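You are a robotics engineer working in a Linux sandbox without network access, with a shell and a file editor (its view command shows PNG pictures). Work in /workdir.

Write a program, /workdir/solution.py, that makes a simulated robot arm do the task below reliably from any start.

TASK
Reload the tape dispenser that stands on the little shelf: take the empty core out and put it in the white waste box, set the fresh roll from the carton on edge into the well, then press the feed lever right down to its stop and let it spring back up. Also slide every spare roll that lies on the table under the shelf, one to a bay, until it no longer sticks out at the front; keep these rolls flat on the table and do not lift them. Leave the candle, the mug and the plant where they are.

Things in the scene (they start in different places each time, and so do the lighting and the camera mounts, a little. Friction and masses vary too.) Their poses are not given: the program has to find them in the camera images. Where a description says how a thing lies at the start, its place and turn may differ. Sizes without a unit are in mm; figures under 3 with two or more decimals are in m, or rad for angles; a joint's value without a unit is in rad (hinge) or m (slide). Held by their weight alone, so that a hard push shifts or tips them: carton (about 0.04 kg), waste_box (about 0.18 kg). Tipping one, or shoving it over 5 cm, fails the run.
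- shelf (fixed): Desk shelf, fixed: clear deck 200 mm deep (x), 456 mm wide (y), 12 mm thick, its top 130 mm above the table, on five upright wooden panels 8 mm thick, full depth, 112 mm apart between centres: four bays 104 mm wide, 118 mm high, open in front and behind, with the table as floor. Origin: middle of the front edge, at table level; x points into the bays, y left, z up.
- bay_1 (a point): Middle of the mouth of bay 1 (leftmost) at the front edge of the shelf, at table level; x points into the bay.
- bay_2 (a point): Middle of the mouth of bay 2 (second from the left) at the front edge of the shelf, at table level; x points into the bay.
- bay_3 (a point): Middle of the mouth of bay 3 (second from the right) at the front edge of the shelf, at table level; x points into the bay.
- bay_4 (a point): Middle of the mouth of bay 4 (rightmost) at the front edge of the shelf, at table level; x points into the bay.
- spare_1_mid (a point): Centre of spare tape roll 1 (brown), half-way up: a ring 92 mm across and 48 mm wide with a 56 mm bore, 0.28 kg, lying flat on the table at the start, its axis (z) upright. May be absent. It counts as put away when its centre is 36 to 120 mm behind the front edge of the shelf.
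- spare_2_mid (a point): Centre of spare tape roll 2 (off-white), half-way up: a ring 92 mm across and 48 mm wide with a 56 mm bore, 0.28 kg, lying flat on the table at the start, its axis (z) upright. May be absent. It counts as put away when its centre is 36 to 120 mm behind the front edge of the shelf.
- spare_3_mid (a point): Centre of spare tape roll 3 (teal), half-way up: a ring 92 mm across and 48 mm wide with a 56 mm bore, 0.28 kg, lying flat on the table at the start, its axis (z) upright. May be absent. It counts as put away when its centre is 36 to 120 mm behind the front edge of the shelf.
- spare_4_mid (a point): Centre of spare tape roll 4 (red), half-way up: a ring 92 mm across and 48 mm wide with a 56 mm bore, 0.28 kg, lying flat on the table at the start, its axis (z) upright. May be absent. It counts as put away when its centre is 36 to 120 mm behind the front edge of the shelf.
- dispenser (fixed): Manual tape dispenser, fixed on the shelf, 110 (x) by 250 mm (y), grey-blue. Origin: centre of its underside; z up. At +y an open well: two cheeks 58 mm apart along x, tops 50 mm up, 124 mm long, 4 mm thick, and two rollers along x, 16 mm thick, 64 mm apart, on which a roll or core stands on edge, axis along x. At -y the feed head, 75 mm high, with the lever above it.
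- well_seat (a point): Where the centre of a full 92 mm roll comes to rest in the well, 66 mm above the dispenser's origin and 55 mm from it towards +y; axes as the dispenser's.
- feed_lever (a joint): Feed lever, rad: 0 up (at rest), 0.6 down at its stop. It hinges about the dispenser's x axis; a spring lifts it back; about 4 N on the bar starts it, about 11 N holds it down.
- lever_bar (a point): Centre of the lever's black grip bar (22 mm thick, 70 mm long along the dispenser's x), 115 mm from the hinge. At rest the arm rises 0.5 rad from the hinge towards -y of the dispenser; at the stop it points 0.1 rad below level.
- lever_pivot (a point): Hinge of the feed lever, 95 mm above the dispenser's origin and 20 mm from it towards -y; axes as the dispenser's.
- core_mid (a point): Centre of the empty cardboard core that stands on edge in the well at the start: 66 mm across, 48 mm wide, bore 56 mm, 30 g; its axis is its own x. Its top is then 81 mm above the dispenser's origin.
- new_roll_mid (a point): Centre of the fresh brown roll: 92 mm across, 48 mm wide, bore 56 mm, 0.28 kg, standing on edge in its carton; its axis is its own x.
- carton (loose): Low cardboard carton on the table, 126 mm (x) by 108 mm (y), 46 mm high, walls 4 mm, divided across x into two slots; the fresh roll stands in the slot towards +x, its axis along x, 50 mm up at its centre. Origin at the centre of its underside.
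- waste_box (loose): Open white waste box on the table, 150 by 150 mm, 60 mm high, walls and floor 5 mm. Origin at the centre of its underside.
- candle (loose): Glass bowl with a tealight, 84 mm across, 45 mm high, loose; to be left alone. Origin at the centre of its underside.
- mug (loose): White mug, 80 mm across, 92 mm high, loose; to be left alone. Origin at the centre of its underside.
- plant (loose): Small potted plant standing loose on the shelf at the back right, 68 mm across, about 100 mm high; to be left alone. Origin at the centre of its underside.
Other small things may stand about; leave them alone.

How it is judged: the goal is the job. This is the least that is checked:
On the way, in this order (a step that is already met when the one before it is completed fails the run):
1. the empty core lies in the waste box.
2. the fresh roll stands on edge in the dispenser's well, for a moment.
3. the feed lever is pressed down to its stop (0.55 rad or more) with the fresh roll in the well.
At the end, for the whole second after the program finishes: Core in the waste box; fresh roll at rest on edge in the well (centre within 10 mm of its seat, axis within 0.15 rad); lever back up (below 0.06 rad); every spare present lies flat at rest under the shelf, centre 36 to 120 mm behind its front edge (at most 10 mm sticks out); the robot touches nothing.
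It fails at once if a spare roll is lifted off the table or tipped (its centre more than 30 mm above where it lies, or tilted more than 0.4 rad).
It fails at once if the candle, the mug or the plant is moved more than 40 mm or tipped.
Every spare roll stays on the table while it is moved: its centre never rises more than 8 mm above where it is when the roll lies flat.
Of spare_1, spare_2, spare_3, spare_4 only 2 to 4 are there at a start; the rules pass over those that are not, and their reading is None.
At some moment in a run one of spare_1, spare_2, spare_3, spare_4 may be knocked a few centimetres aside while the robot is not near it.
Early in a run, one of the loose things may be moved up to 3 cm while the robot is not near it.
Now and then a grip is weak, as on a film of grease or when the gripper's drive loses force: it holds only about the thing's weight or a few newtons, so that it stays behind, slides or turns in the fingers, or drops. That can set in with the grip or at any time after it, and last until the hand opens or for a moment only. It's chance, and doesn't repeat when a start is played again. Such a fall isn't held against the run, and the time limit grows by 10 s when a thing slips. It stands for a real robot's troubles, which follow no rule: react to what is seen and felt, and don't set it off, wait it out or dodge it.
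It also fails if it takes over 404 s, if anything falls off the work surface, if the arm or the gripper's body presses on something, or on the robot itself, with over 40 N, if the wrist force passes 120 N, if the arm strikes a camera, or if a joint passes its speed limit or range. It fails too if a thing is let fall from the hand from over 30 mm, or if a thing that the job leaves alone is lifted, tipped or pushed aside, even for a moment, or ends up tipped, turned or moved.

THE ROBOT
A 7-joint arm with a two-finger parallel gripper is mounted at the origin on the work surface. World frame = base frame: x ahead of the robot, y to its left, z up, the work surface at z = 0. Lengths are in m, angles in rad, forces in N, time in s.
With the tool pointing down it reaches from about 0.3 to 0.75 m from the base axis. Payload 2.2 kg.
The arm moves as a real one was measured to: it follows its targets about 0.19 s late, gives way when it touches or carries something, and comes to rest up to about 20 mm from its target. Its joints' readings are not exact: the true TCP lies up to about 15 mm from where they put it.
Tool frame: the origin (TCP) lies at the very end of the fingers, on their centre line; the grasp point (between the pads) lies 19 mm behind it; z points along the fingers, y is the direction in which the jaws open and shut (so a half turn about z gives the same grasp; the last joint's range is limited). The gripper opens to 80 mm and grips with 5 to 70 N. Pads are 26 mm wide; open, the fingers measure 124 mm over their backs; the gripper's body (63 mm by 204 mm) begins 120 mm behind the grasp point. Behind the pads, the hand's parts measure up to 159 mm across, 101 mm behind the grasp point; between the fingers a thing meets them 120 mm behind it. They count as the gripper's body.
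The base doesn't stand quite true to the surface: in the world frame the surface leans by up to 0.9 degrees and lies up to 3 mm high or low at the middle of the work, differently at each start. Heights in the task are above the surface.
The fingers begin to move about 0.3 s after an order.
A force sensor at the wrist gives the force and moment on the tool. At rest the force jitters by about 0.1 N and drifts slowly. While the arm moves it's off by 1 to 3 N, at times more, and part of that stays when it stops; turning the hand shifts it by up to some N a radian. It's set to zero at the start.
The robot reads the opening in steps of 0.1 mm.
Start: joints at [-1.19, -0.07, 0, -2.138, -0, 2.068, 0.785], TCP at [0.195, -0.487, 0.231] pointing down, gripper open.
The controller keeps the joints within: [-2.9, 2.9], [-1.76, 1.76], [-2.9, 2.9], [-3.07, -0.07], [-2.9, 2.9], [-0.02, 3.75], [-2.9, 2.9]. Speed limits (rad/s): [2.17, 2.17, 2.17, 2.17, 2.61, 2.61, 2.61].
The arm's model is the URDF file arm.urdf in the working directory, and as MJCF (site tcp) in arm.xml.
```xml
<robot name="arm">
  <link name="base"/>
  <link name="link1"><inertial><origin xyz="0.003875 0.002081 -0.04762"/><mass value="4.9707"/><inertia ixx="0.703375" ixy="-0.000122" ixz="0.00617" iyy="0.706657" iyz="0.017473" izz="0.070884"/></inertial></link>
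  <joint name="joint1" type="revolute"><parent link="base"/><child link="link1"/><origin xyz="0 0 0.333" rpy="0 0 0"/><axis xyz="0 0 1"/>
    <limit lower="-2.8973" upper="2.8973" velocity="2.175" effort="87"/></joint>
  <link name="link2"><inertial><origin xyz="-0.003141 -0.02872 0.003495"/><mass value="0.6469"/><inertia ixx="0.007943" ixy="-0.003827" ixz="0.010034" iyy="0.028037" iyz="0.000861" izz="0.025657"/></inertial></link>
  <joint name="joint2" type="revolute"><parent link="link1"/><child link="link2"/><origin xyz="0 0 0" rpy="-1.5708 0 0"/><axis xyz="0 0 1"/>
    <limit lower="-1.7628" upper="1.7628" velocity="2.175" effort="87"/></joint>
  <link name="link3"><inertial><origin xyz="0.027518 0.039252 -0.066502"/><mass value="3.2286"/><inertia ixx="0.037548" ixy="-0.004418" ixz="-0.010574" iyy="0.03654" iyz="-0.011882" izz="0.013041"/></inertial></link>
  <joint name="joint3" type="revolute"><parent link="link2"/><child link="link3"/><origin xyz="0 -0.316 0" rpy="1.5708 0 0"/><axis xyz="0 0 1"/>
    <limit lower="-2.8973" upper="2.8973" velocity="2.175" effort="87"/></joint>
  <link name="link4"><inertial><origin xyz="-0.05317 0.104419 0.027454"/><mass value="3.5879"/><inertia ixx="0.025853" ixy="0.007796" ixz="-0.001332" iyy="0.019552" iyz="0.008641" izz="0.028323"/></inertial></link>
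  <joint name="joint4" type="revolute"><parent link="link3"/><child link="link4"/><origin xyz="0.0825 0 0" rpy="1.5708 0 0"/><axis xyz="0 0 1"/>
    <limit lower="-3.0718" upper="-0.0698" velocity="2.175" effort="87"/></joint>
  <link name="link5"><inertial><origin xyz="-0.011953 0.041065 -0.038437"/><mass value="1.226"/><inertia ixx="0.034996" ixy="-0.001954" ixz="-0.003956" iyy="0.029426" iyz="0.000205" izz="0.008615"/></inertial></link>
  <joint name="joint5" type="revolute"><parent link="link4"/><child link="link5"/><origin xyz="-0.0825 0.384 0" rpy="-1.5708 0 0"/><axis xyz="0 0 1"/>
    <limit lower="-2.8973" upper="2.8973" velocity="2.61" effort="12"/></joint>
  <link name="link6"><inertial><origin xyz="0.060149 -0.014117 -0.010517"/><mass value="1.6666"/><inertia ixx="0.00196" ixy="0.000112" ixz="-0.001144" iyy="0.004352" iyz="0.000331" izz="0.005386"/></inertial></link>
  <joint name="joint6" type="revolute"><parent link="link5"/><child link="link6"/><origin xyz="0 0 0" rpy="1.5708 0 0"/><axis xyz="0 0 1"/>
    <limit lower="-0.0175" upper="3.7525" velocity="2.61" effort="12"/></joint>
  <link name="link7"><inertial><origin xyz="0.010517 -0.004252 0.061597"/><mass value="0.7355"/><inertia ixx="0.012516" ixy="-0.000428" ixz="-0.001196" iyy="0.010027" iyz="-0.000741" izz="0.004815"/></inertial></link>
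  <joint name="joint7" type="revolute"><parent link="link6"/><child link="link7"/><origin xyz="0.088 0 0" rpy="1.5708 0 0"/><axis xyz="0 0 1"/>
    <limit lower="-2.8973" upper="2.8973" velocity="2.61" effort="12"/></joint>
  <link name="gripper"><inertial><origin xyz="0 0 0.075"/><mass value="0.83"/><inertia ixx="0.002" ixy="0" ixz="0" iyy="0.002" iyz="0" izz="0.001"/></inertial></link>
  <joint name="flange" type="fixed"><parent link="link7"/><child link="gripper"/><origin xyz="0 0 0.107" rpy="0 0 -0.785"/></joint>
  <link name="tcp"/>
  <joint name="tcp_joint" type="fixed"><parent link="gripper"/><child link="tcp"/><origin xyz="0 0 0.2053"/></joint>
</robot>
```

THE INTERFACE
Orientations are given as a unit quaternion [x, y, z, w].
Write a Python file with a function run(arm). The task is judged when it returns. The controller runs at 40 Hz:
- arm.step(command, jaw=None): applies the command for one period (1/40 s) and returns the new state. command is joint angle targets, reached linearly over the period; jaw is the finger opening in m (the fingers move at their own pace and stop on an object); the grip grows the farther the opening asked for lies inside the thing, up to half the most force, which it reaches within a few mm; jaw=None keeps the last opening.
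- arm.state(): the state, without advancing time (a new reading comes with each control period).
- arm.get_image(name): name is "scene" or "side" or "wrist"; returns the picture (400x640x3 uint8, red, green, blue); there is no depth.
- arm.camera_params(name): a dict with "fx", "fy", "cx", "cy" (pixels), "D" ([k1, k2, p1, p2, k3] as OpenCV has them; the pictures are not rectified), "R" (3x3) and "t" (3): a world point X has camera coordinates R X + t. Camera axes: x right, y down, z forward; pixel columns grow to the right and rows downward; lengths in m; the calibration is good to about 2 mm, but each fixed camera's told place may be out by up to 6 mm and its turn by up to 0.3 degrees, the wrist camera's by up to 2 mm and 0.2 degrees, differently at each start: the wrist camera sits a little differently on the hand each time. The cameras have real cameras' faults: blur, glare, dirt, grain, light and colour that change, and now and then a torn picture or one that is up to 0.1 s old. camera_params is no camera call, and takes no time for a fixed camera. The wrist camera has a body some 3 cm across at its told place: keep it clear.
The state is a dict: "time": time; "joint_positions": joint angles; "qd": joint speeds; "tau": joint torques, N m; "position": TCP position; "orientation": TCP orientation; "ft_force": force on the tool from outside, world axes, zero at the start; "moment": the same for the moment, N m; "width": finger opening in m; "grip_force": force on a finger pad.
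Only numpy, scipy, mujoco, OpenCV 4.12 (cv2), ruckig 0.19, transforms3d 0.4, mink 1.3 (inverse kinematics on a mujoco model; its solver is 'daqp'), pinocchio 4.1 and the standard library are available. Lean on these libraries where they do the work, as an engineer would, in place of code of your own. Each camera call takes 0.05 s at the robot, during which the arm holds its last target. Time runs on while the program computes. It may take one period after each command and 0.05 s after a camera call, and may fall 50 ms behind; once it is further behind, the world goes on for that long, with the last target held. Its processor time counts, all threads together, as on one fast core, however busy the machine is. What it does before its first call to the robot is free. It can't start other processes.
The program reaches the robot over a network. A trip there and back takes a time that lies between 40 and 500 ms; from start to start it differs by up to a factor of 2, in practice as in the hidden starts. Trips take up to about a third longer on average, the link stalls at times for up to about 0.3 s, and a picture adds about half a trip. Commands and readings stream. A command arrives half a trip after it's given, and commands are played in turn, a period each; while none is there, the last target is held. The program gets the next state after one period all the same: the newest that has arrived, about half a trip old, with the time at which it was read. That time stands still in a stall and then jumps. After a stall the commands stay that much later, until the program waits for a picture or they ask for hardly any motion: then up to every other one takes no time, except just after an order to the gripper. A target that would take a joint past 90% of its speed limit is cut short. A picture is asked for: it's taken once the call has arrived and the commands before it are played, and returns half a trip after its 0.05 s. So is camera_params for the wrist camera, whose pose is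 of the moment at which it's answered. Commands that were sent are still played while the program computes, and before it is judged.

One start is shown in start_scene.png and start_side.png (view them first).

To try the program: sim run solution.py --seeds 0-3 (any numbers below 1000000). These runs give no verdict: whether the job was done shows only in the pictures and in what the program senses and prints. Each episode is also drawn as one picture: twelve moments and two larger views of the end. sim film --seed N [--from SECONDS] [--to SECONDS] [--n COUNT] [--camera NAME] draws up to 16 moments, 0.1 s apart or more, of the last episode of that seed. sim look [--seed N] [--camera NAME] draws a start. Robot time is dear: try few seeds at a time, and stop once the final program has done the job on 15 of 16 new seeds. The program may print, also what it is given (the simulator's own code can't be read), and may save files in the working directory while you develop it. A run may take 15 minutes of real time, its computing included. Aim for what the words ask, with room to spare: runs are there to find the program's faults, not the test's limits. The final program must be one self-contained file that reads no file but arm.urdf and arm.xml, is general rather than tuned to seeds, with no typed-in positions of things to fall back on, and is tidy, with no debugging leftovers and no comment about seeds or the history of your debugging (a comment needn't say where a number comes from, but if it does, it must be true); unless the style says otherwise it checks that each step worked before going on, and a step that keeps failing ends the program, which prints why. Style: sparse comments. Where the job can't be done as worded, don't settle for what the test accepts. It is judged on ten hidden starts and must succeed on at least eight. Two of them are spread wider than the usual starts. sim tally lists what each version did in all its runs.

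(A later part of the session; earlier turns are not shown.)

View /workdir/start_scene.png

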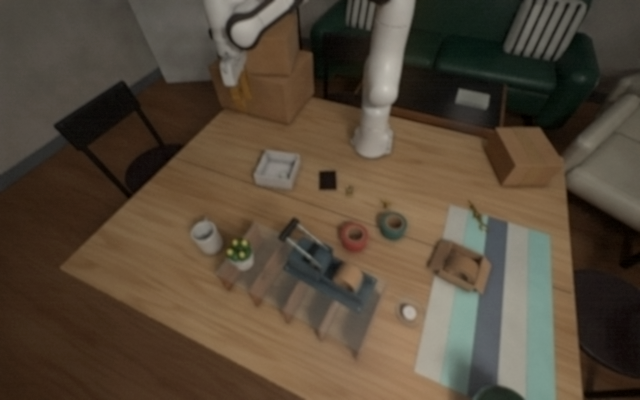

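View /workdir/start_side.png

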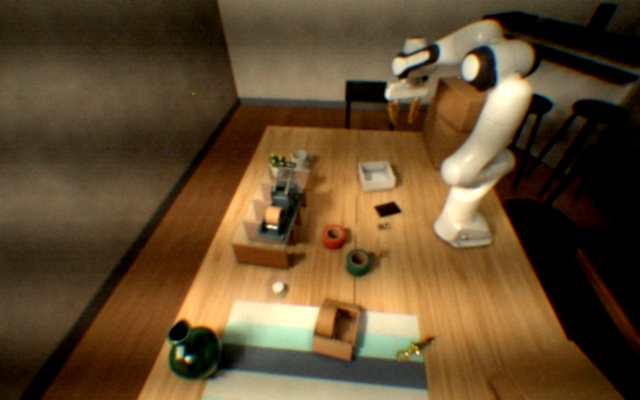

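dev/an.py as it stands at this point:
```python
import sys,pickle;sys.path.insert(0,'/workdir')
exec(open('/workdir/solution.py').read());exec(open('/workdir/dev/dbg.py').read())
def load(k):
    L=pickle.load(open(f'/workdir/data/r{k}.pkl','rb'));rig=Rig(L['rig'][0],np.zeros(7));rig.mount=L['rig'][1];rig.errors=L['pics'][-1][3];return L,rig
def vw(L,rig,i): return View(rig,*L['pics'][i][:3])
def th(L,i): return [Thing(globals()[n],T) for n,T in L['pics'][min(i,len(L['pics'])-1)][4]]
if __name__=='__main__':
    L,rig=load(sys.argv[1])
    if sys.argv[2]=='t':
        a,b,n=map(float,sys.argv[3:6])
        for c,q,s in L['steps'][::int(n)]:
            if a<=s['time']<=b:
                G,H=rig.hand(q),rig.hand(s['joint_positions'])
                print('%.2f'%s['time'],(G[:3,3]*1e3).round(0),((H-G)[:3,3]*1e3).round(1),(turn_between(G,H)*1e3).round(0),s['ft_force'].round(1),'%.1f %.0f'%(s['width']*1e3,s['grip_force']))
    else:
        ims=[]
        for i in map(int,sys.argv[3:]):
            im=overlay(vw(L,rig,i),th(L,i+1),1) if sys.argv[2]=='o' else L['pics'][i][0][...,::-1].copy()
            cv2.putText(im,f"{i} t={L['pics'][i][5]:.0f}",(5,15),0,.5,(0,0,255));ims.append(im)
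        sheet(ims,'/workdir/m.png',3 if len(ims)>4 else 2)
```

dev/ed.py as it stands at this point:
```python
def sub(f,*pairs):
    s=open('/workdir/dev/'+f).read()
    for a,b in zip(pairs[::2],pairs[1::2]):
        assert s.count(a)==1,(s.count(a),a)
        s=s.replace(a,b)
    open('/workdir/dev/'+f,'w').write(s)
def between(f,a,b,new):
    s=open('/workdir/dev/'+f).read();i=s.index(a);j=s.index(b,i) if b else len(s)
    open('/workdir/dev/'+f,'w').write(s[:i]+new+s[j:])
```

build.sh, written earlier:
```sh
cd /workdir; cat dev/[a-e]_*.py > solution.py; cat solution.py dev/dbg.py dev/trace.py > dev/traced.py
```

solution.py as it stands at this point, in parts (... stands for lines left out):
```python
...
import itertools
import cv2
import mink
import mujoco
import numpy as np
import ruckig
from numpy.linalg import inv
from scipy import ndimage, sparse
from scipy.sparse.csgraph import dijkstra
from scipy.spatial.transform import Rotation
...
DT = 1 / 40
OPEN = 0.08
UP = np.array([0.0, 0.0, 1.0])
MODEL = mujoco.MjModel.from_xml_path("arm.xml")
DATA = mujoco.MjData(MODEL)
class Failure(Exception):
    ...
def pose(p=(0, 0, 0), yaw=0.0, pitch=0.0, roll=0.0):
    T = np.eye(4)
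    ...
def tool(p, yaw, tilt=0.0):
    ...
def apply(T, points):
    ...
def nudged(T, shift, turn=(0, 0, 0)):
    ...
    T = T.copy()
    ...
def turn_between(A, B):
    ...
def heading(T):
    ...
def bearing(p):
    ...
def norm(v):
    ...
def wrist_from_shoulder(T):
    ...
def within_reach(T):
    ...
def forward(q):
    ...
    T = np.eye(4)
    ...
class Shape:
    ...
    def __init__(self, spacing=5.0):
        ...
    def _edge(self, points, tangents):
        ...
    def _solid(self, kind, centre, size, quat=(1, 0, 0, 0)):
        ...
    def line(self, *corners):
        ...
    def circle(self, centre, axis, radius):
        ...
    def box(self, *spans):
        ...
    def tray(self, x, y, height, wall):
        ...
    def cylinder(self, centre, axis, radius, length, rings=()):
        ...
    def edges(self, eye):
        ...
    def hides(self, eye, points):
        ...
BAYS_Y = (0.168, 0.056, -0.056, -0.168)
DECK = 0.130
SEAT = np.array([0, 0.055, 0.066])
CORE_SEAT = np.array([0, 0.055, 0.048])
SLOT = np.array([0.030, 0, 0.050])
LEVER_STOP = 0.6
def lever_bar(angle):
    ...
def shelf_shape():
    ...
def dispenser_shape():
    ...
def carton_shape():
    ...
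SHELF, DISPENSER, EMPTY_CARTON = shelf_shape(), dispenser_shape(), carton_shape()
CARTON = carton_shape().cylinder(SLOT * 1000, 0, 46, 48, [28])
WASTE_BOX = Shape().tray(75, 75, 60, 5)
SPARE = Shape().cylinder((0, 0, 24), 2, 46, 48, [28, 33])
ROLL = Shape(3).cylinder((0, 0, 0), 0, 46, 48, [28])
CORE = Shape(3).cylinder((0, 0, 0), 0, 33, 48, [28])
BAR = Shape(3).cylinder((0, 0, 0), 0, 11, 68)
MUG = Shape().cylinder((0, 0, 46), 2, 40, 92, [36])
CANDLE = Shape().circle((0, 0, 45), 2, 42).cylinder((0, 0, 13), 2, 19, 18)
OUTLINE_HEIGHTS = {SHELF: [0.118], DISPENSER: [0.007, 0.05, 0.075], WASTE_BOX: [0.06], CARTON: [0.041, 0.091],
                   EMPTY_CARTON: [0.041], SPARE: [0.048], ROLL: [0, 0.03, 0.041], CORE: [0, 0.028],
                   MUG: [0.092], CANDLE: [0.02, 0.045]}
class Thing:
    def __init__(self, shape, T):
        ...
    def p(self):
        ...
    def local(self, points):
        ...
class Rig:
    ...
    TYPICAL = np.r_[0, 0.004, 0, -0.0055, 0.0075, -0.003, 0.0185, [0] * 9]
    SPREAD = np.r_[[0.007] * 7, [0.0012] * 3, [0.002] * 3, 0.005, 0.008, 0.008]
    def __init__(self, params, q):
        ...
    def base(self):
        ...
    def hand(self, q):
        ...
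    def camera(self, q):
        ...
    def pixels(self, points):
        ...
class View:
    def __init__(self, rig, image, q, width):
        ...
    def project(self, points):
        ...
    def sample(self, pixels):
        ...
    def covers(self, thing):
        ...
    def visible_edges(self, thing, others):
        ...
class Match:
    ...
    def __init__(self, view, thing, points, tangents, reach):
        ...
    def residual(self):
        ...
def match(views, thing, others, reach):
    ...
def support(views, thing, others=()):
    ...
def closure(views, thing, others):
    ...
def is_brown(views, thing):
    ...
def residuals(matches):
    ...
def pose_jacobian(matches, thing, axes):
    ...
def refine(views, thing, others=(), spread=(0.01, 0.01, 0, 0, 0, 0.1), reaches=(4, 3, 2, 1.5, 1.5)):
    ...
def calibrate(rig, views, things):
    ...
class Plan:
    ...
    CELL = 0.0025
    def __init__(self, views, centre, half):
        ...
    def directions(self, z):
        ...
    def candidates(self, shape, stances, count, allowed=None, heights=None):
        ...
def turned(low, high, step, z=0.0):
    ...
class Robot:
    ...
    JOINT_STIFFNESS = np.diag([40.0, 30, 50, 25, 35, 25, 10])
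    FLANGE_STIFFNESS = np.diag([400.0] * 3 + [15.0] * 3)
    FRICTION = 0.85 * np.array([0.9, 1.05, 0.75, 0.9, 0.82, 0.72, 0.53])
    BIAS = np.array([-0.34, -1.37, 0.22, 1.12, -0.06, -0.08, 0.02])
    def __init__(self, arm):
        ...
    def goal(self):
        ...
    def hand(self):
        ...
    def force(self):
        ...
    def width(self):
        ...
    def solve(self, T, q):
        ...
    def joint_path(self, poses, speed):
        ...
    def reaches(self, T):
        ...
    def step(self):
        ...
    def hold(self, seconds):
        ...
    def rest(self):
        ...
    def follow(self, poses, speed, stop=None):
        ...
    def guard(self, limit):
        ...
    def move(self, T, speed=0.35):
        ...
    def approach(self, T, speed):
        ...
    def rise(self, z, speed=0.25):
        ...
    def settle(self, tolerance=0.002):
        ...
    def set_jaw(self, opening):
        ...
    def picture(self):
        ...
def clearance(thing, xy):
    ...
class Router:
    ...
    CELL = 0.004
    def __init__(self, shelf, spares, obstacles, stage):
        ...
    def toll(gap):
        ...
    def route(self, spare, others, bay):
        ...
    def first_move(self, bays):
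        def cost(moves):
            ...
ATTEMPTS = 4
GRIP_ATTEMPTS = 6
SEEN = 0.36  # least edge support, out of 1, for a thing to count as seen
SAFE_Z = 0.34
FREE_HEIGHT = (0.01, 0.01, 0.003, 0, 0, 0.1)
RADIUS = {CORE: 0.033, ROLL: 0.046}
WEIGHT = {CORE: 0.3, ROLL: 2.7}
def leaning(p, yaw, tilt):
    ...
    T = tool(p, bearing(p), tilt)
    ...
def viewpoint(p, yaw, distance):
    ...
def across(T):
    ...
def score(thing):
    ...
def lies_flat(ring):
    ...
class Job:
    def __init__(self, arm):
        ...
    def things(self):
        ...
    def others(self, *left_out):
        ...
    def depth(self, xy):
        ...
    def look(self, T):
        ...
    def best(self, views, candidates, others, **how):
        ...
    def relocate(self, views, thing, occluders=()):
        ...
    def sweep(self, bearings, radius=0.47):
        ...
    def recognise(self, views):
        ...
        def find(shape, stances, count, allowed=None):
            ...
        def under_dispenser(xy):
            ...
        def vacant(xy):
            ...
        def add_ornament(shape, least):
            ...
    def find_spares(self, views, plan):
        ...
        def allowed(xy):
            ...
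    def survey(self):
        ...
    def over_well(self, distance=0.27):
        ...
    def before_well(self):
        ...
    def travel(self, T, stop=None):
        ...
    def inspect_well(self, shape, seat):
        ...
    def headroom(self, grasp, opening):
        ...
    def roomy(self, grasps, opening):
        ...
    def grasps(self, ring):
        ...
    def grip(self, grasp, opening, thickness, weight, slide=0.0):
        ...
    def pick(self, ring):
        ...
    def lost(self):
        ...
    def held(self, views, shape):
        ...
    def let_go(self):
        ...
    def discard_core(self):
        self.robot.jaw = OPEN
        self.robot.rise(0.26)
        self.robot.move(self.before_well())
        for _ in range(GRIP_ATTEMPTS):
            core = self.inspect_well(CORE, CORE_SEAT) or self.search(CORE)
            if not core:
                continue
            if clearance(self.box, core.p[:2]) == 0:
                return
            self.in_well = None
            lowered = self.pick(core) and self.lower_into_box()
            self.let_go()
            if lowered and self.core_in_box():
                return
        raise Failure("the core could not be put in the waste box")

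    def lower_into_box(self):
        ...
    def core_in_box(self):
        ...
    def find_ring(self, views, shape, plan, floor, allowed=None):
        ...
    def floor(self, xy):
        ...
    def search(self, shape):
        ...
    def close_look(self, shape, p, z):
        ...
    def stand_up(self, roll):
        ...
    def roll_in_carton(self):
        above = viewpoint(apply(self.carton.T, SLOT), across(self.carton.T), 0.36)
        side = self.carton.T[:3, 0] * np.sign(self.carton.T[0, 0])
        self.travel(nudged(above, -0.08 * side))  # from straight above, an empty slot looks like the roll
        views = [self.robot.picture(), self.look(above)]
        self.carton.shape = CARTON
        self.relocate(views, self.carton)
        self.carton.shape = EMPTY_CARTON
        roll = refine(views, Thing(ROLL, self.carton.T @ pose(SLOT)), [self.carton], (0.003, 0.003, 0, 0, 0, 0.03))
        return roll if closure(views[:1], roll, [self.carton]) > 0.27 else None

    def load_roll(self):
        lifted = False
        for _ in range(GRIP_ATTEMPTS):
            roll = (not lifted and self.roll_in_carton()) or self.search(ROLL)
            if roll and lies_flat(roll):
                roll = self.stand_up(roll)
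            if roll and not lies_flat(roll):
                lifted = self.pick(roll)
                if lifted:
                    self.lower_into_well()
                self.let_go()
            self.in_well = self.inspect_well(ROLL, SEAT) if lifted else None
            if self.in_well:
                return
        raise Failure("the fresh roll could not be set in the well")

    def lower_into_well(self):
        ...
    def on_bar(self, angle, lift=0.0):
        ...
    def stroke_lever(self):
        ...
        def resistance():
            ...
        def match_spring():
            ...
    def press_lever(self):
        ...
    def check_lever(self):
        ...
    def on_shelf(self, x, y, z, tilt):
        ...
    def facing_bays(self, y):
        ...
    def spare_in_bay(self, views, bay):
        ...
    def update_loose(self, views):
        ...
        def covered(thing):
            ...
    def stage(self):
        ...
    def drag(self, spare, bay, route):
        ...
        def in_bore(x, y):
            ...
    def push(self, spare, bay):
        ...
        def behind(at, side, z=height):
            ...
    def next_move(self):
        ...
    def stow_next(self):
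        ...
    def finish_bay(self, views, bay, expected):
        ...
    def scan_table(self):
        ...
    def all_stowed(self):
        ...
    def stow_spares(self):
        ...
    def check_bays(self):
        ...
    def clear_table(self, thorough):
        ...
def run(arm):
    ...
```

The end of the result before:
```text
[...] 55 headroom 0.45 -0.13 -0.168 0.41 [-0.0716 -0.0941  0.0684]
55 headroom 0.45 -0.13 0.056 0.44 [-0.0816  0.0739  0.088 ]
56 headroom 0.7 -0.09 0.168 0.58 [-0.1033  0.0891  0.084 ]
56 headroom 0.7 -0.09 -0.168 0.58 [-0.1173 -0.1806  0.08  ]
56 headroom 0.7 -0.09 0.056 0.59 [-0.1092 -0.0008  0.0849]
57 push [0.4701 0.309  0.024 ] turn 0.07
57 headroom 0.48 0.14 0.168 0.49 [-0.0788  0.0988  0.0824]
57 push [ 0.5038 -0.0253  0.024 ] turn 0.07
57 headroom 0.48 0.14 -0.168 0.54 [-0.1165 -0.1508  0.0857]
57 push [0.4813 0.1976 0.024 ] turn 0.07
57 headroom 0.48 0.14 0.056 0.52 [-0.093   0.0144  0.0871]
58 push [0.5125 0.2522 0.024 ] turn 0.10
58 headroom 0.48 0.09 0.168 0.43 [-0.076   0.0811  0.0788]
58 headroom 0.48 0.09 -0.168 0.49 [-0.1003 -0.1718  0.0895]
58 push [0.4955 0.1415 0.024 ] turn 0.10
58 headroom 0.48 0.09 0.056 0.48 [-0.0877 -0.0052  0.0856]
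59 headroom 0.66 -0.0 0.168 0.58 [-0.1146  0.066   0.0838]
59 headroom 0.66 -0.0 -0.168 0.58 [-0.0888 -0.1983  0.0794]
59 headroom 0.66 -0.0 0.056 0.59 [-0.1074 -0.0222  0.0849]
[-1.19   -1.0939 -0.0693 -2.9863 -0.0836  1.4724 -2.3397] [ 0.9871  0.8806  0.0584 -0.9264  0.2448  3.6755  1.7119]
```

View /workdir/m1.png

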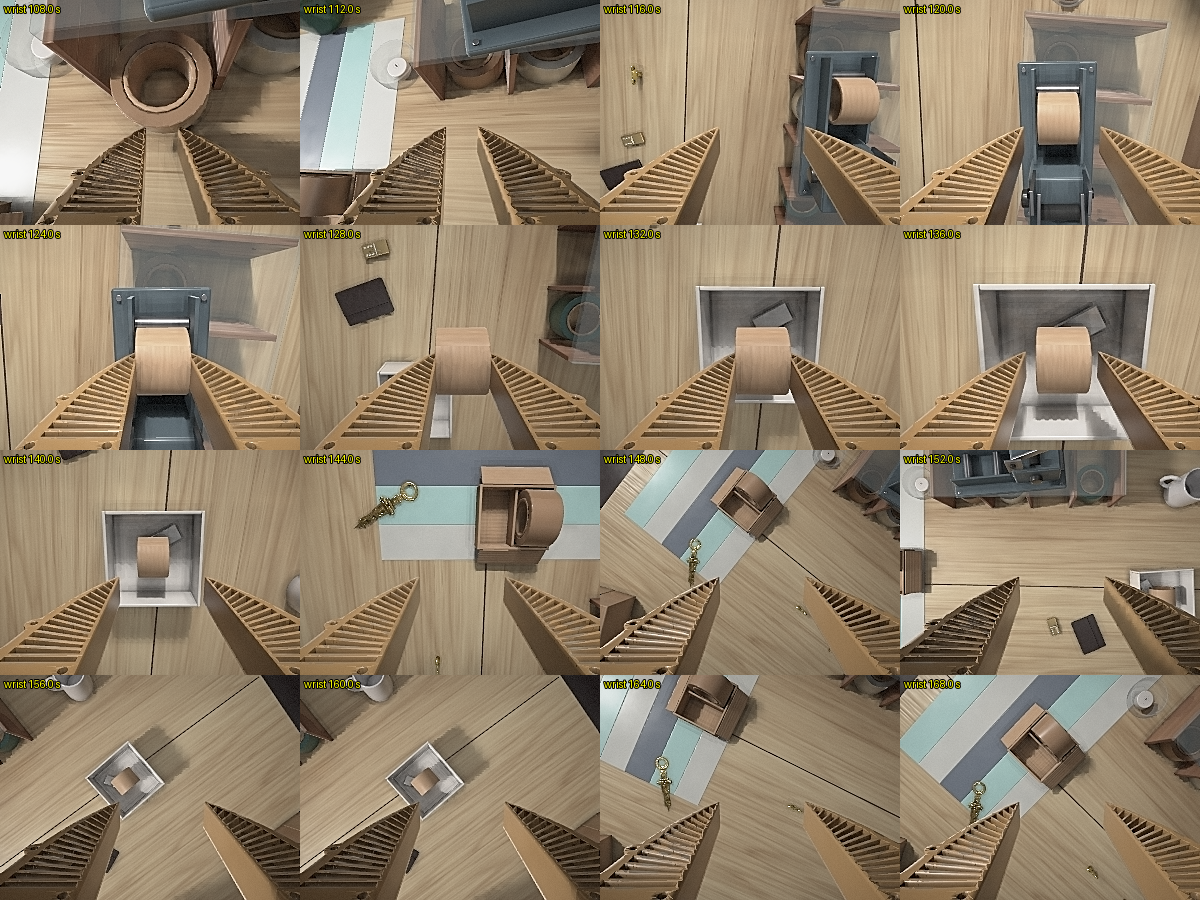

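```bash
cd /workdir; cat > dev/t10.py <<'E'
from an import *
for k in '21171 22328 21204 16621 20886 20806 20195 19975'.split():
    L,rig=load(k);c=th(L,99)[3];c.shape=EMPTY_CARTON;o={0:[],1:[]};n=len(L['pics'])
    for i in [*range(5),7,8,9,*range(n-7,n-4)]:
        v=vw(L,rig,i);e=c.local(rig.camera(v.q)[:3,3])-SLOT
        if not v.covers(c) or abs(e[0]/e[2])<.1: continue
        r=refine([v],Thing(ROLL,c.T@pose(SLOT)),[c],(0.003,0.003,0,0,0,0.03))
        o[i<10].append('%.2f/%.2f/%+.2f'%(r.score,closure([v],r,[c]),support([v],Thing(CARTON,c.T))-support([v],c)))
    print(k,'full',*o[1],'| empty',*o[0])
E
OPENBLAS_NUM_THREADS=1 python dev/t10.py
```

```text
21171 full 0.59/0.24/+0.07 0.65/0.60/+0.02 | empty
22328 full 0.62/0.45/+0.05 0.46/0.35/+0.04 0.64/0.51/+0.05 | empty 0.53/0.21/-0.09 0.60/0.41/-0.06
21204 full 0.62/0.44/+0.05 | empty
16621 full 0.64/0.51/+0.07 | empty
20886 full 0.65/0.48/+0.07 0.63/0.42/+0.08 | empty 0.60/0.43/-0.03
20806 full 0.60/0.53/+0.08 0.64/0.28/+0.02 0.62/0.11/+0.02 | empty 0.49/0.07/+0.01
20195 full 0.42/0.24/+0.01 0.53/0.44/+0.02 0.55/0.50/+0.04 0.44/0.25/+0.01 0.49/0.41/+0.04 | empty 0.31/0.03/-0.06 0.38/0.17/-0.07
19975 full 0.59/0.45/+0.06 0.57/0.36/+0.07 0.61/0.41/+0.06 0.69/0.61/+0.07 | empty 0.56/0.26/-0.07 0.51/0.38/-0.00
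```

```bash
cd /workdir/dev; python - <<'E'
from ed import *
f='e_task.py'
between(f,'        self.carton.shape = CARTON','    def load_roll','''        untouched = self.carton.shape is CARTON
        self.carton.shape = CARTON
        seen = self.relocate(views, self.carton)
        as_full = support(views[:1], self.carton)
        self.carton.shape = EMPTY_CARTON
        if not seen or not (untouched or as_full > support(views[:1], self.carton)):
            return None
        return refine(views, Thing(ROLL, self.carton.T @ pose(SLOT)), [self.carton], (0.003, 0.003, 0, 0, 0, 0.03))

''')
sub(f,'''        for _ in range(GRIP_ATTEMPTS):
            roll = (not lifted and self''','''        for attempt in range(GRIP_ATTEMPTS):
            roll = (not lifted and attempt < 3 and self''')
E
sh build.sh; cd ..; awk 'length>120' solution.py; sim run solution.py --seeds 205,300-306
```

```text
seed 205: ran (195.06 s, 19.41 s of it while the program computed)
  peaks (forces smoothed over 0.04 s; joint_speed as a share of its limit): {'wrist_N': 20.73, 'joint_speed': 0.55}
  printed:
    Done.
seed 300: ran (196.42 s, 21.53 s of it while the program computed)
  peaks (forces smoothed over 0.04 s; joint_speed as a share of its limit): {'wrist_N': 16.45, 'joint_speed': 0.56}
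  printed:
    Done.
seed 301: ran (220.37 s, 23.99 s of it while the program computed)
  peaks (forces smoothed over 0.04 s; joint_speed as a share of its limit): {'wrist_N': 17.04, 'joint_speed': 0.57}
  printed:
    Done.
seed 302: ran (211.71 s, 23.19 s of it while the program computed)
  peaks (forces smoothed over 0.04 s; joint_speed as a share of its limit): {'wrist_N': 18.88, 'joint_speed': 0.57}
  printed:
    Done.
seed 303: ran (191.12 s, 19.45 s of it while the program computed)
  peaks (forces smoothed over 0.04 s; joint_speed as a share of its limit): {'wrist_N': 17.54, 'joint_speed': 0.47}
  printed:
    Done.
seed 304: ran (174.51 s, 19.45 s of it while the program computed)
  peaks (forces smoothed over 0.04 s; joint_speed as a share of its limit): {'wrist_N': 19.25, 'joint_speed': 0.46}
  printed:
    Done.
seed 305: ran (219.01 s, 23.98 s of it while the program computed)
  peaks (forces smoothed over 0.04 s; joint_speed as a share of its limit): {'wrist_N': 20.06, 'joint_speed': 0.58}
  printed:
    Done.
seed 306: ran (195.78 s, 20.55 s of it while the program computed)
  peaks (forces smoothed over 0.04 s; joint_speed as a share of its limit): {'wrist_N': 19.03, 'joint_speed': 0.57}
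  printed:
    Done.
seed 205 drawn, picture: /workdir/pics/film_57_205.png
seed 300 drawn, picture: /workdir/pics/film_57_300.png
seed 301 drawn, picture: /workdir/pics/film_57_301.png
seed 302 drawn, picture: /workdir/pics/film_57_302.png
seed 303 drawn, picture: /workdir/pics/film_57_303.png
seed 304 drawn, picture: /workdir/pics/film_57_304.png
seed 305 drawn, picture: /workdir/pics/film_57_305.png
seed 306 drawn, picture: /workdir/pics/film_57_306.png
8 run
```

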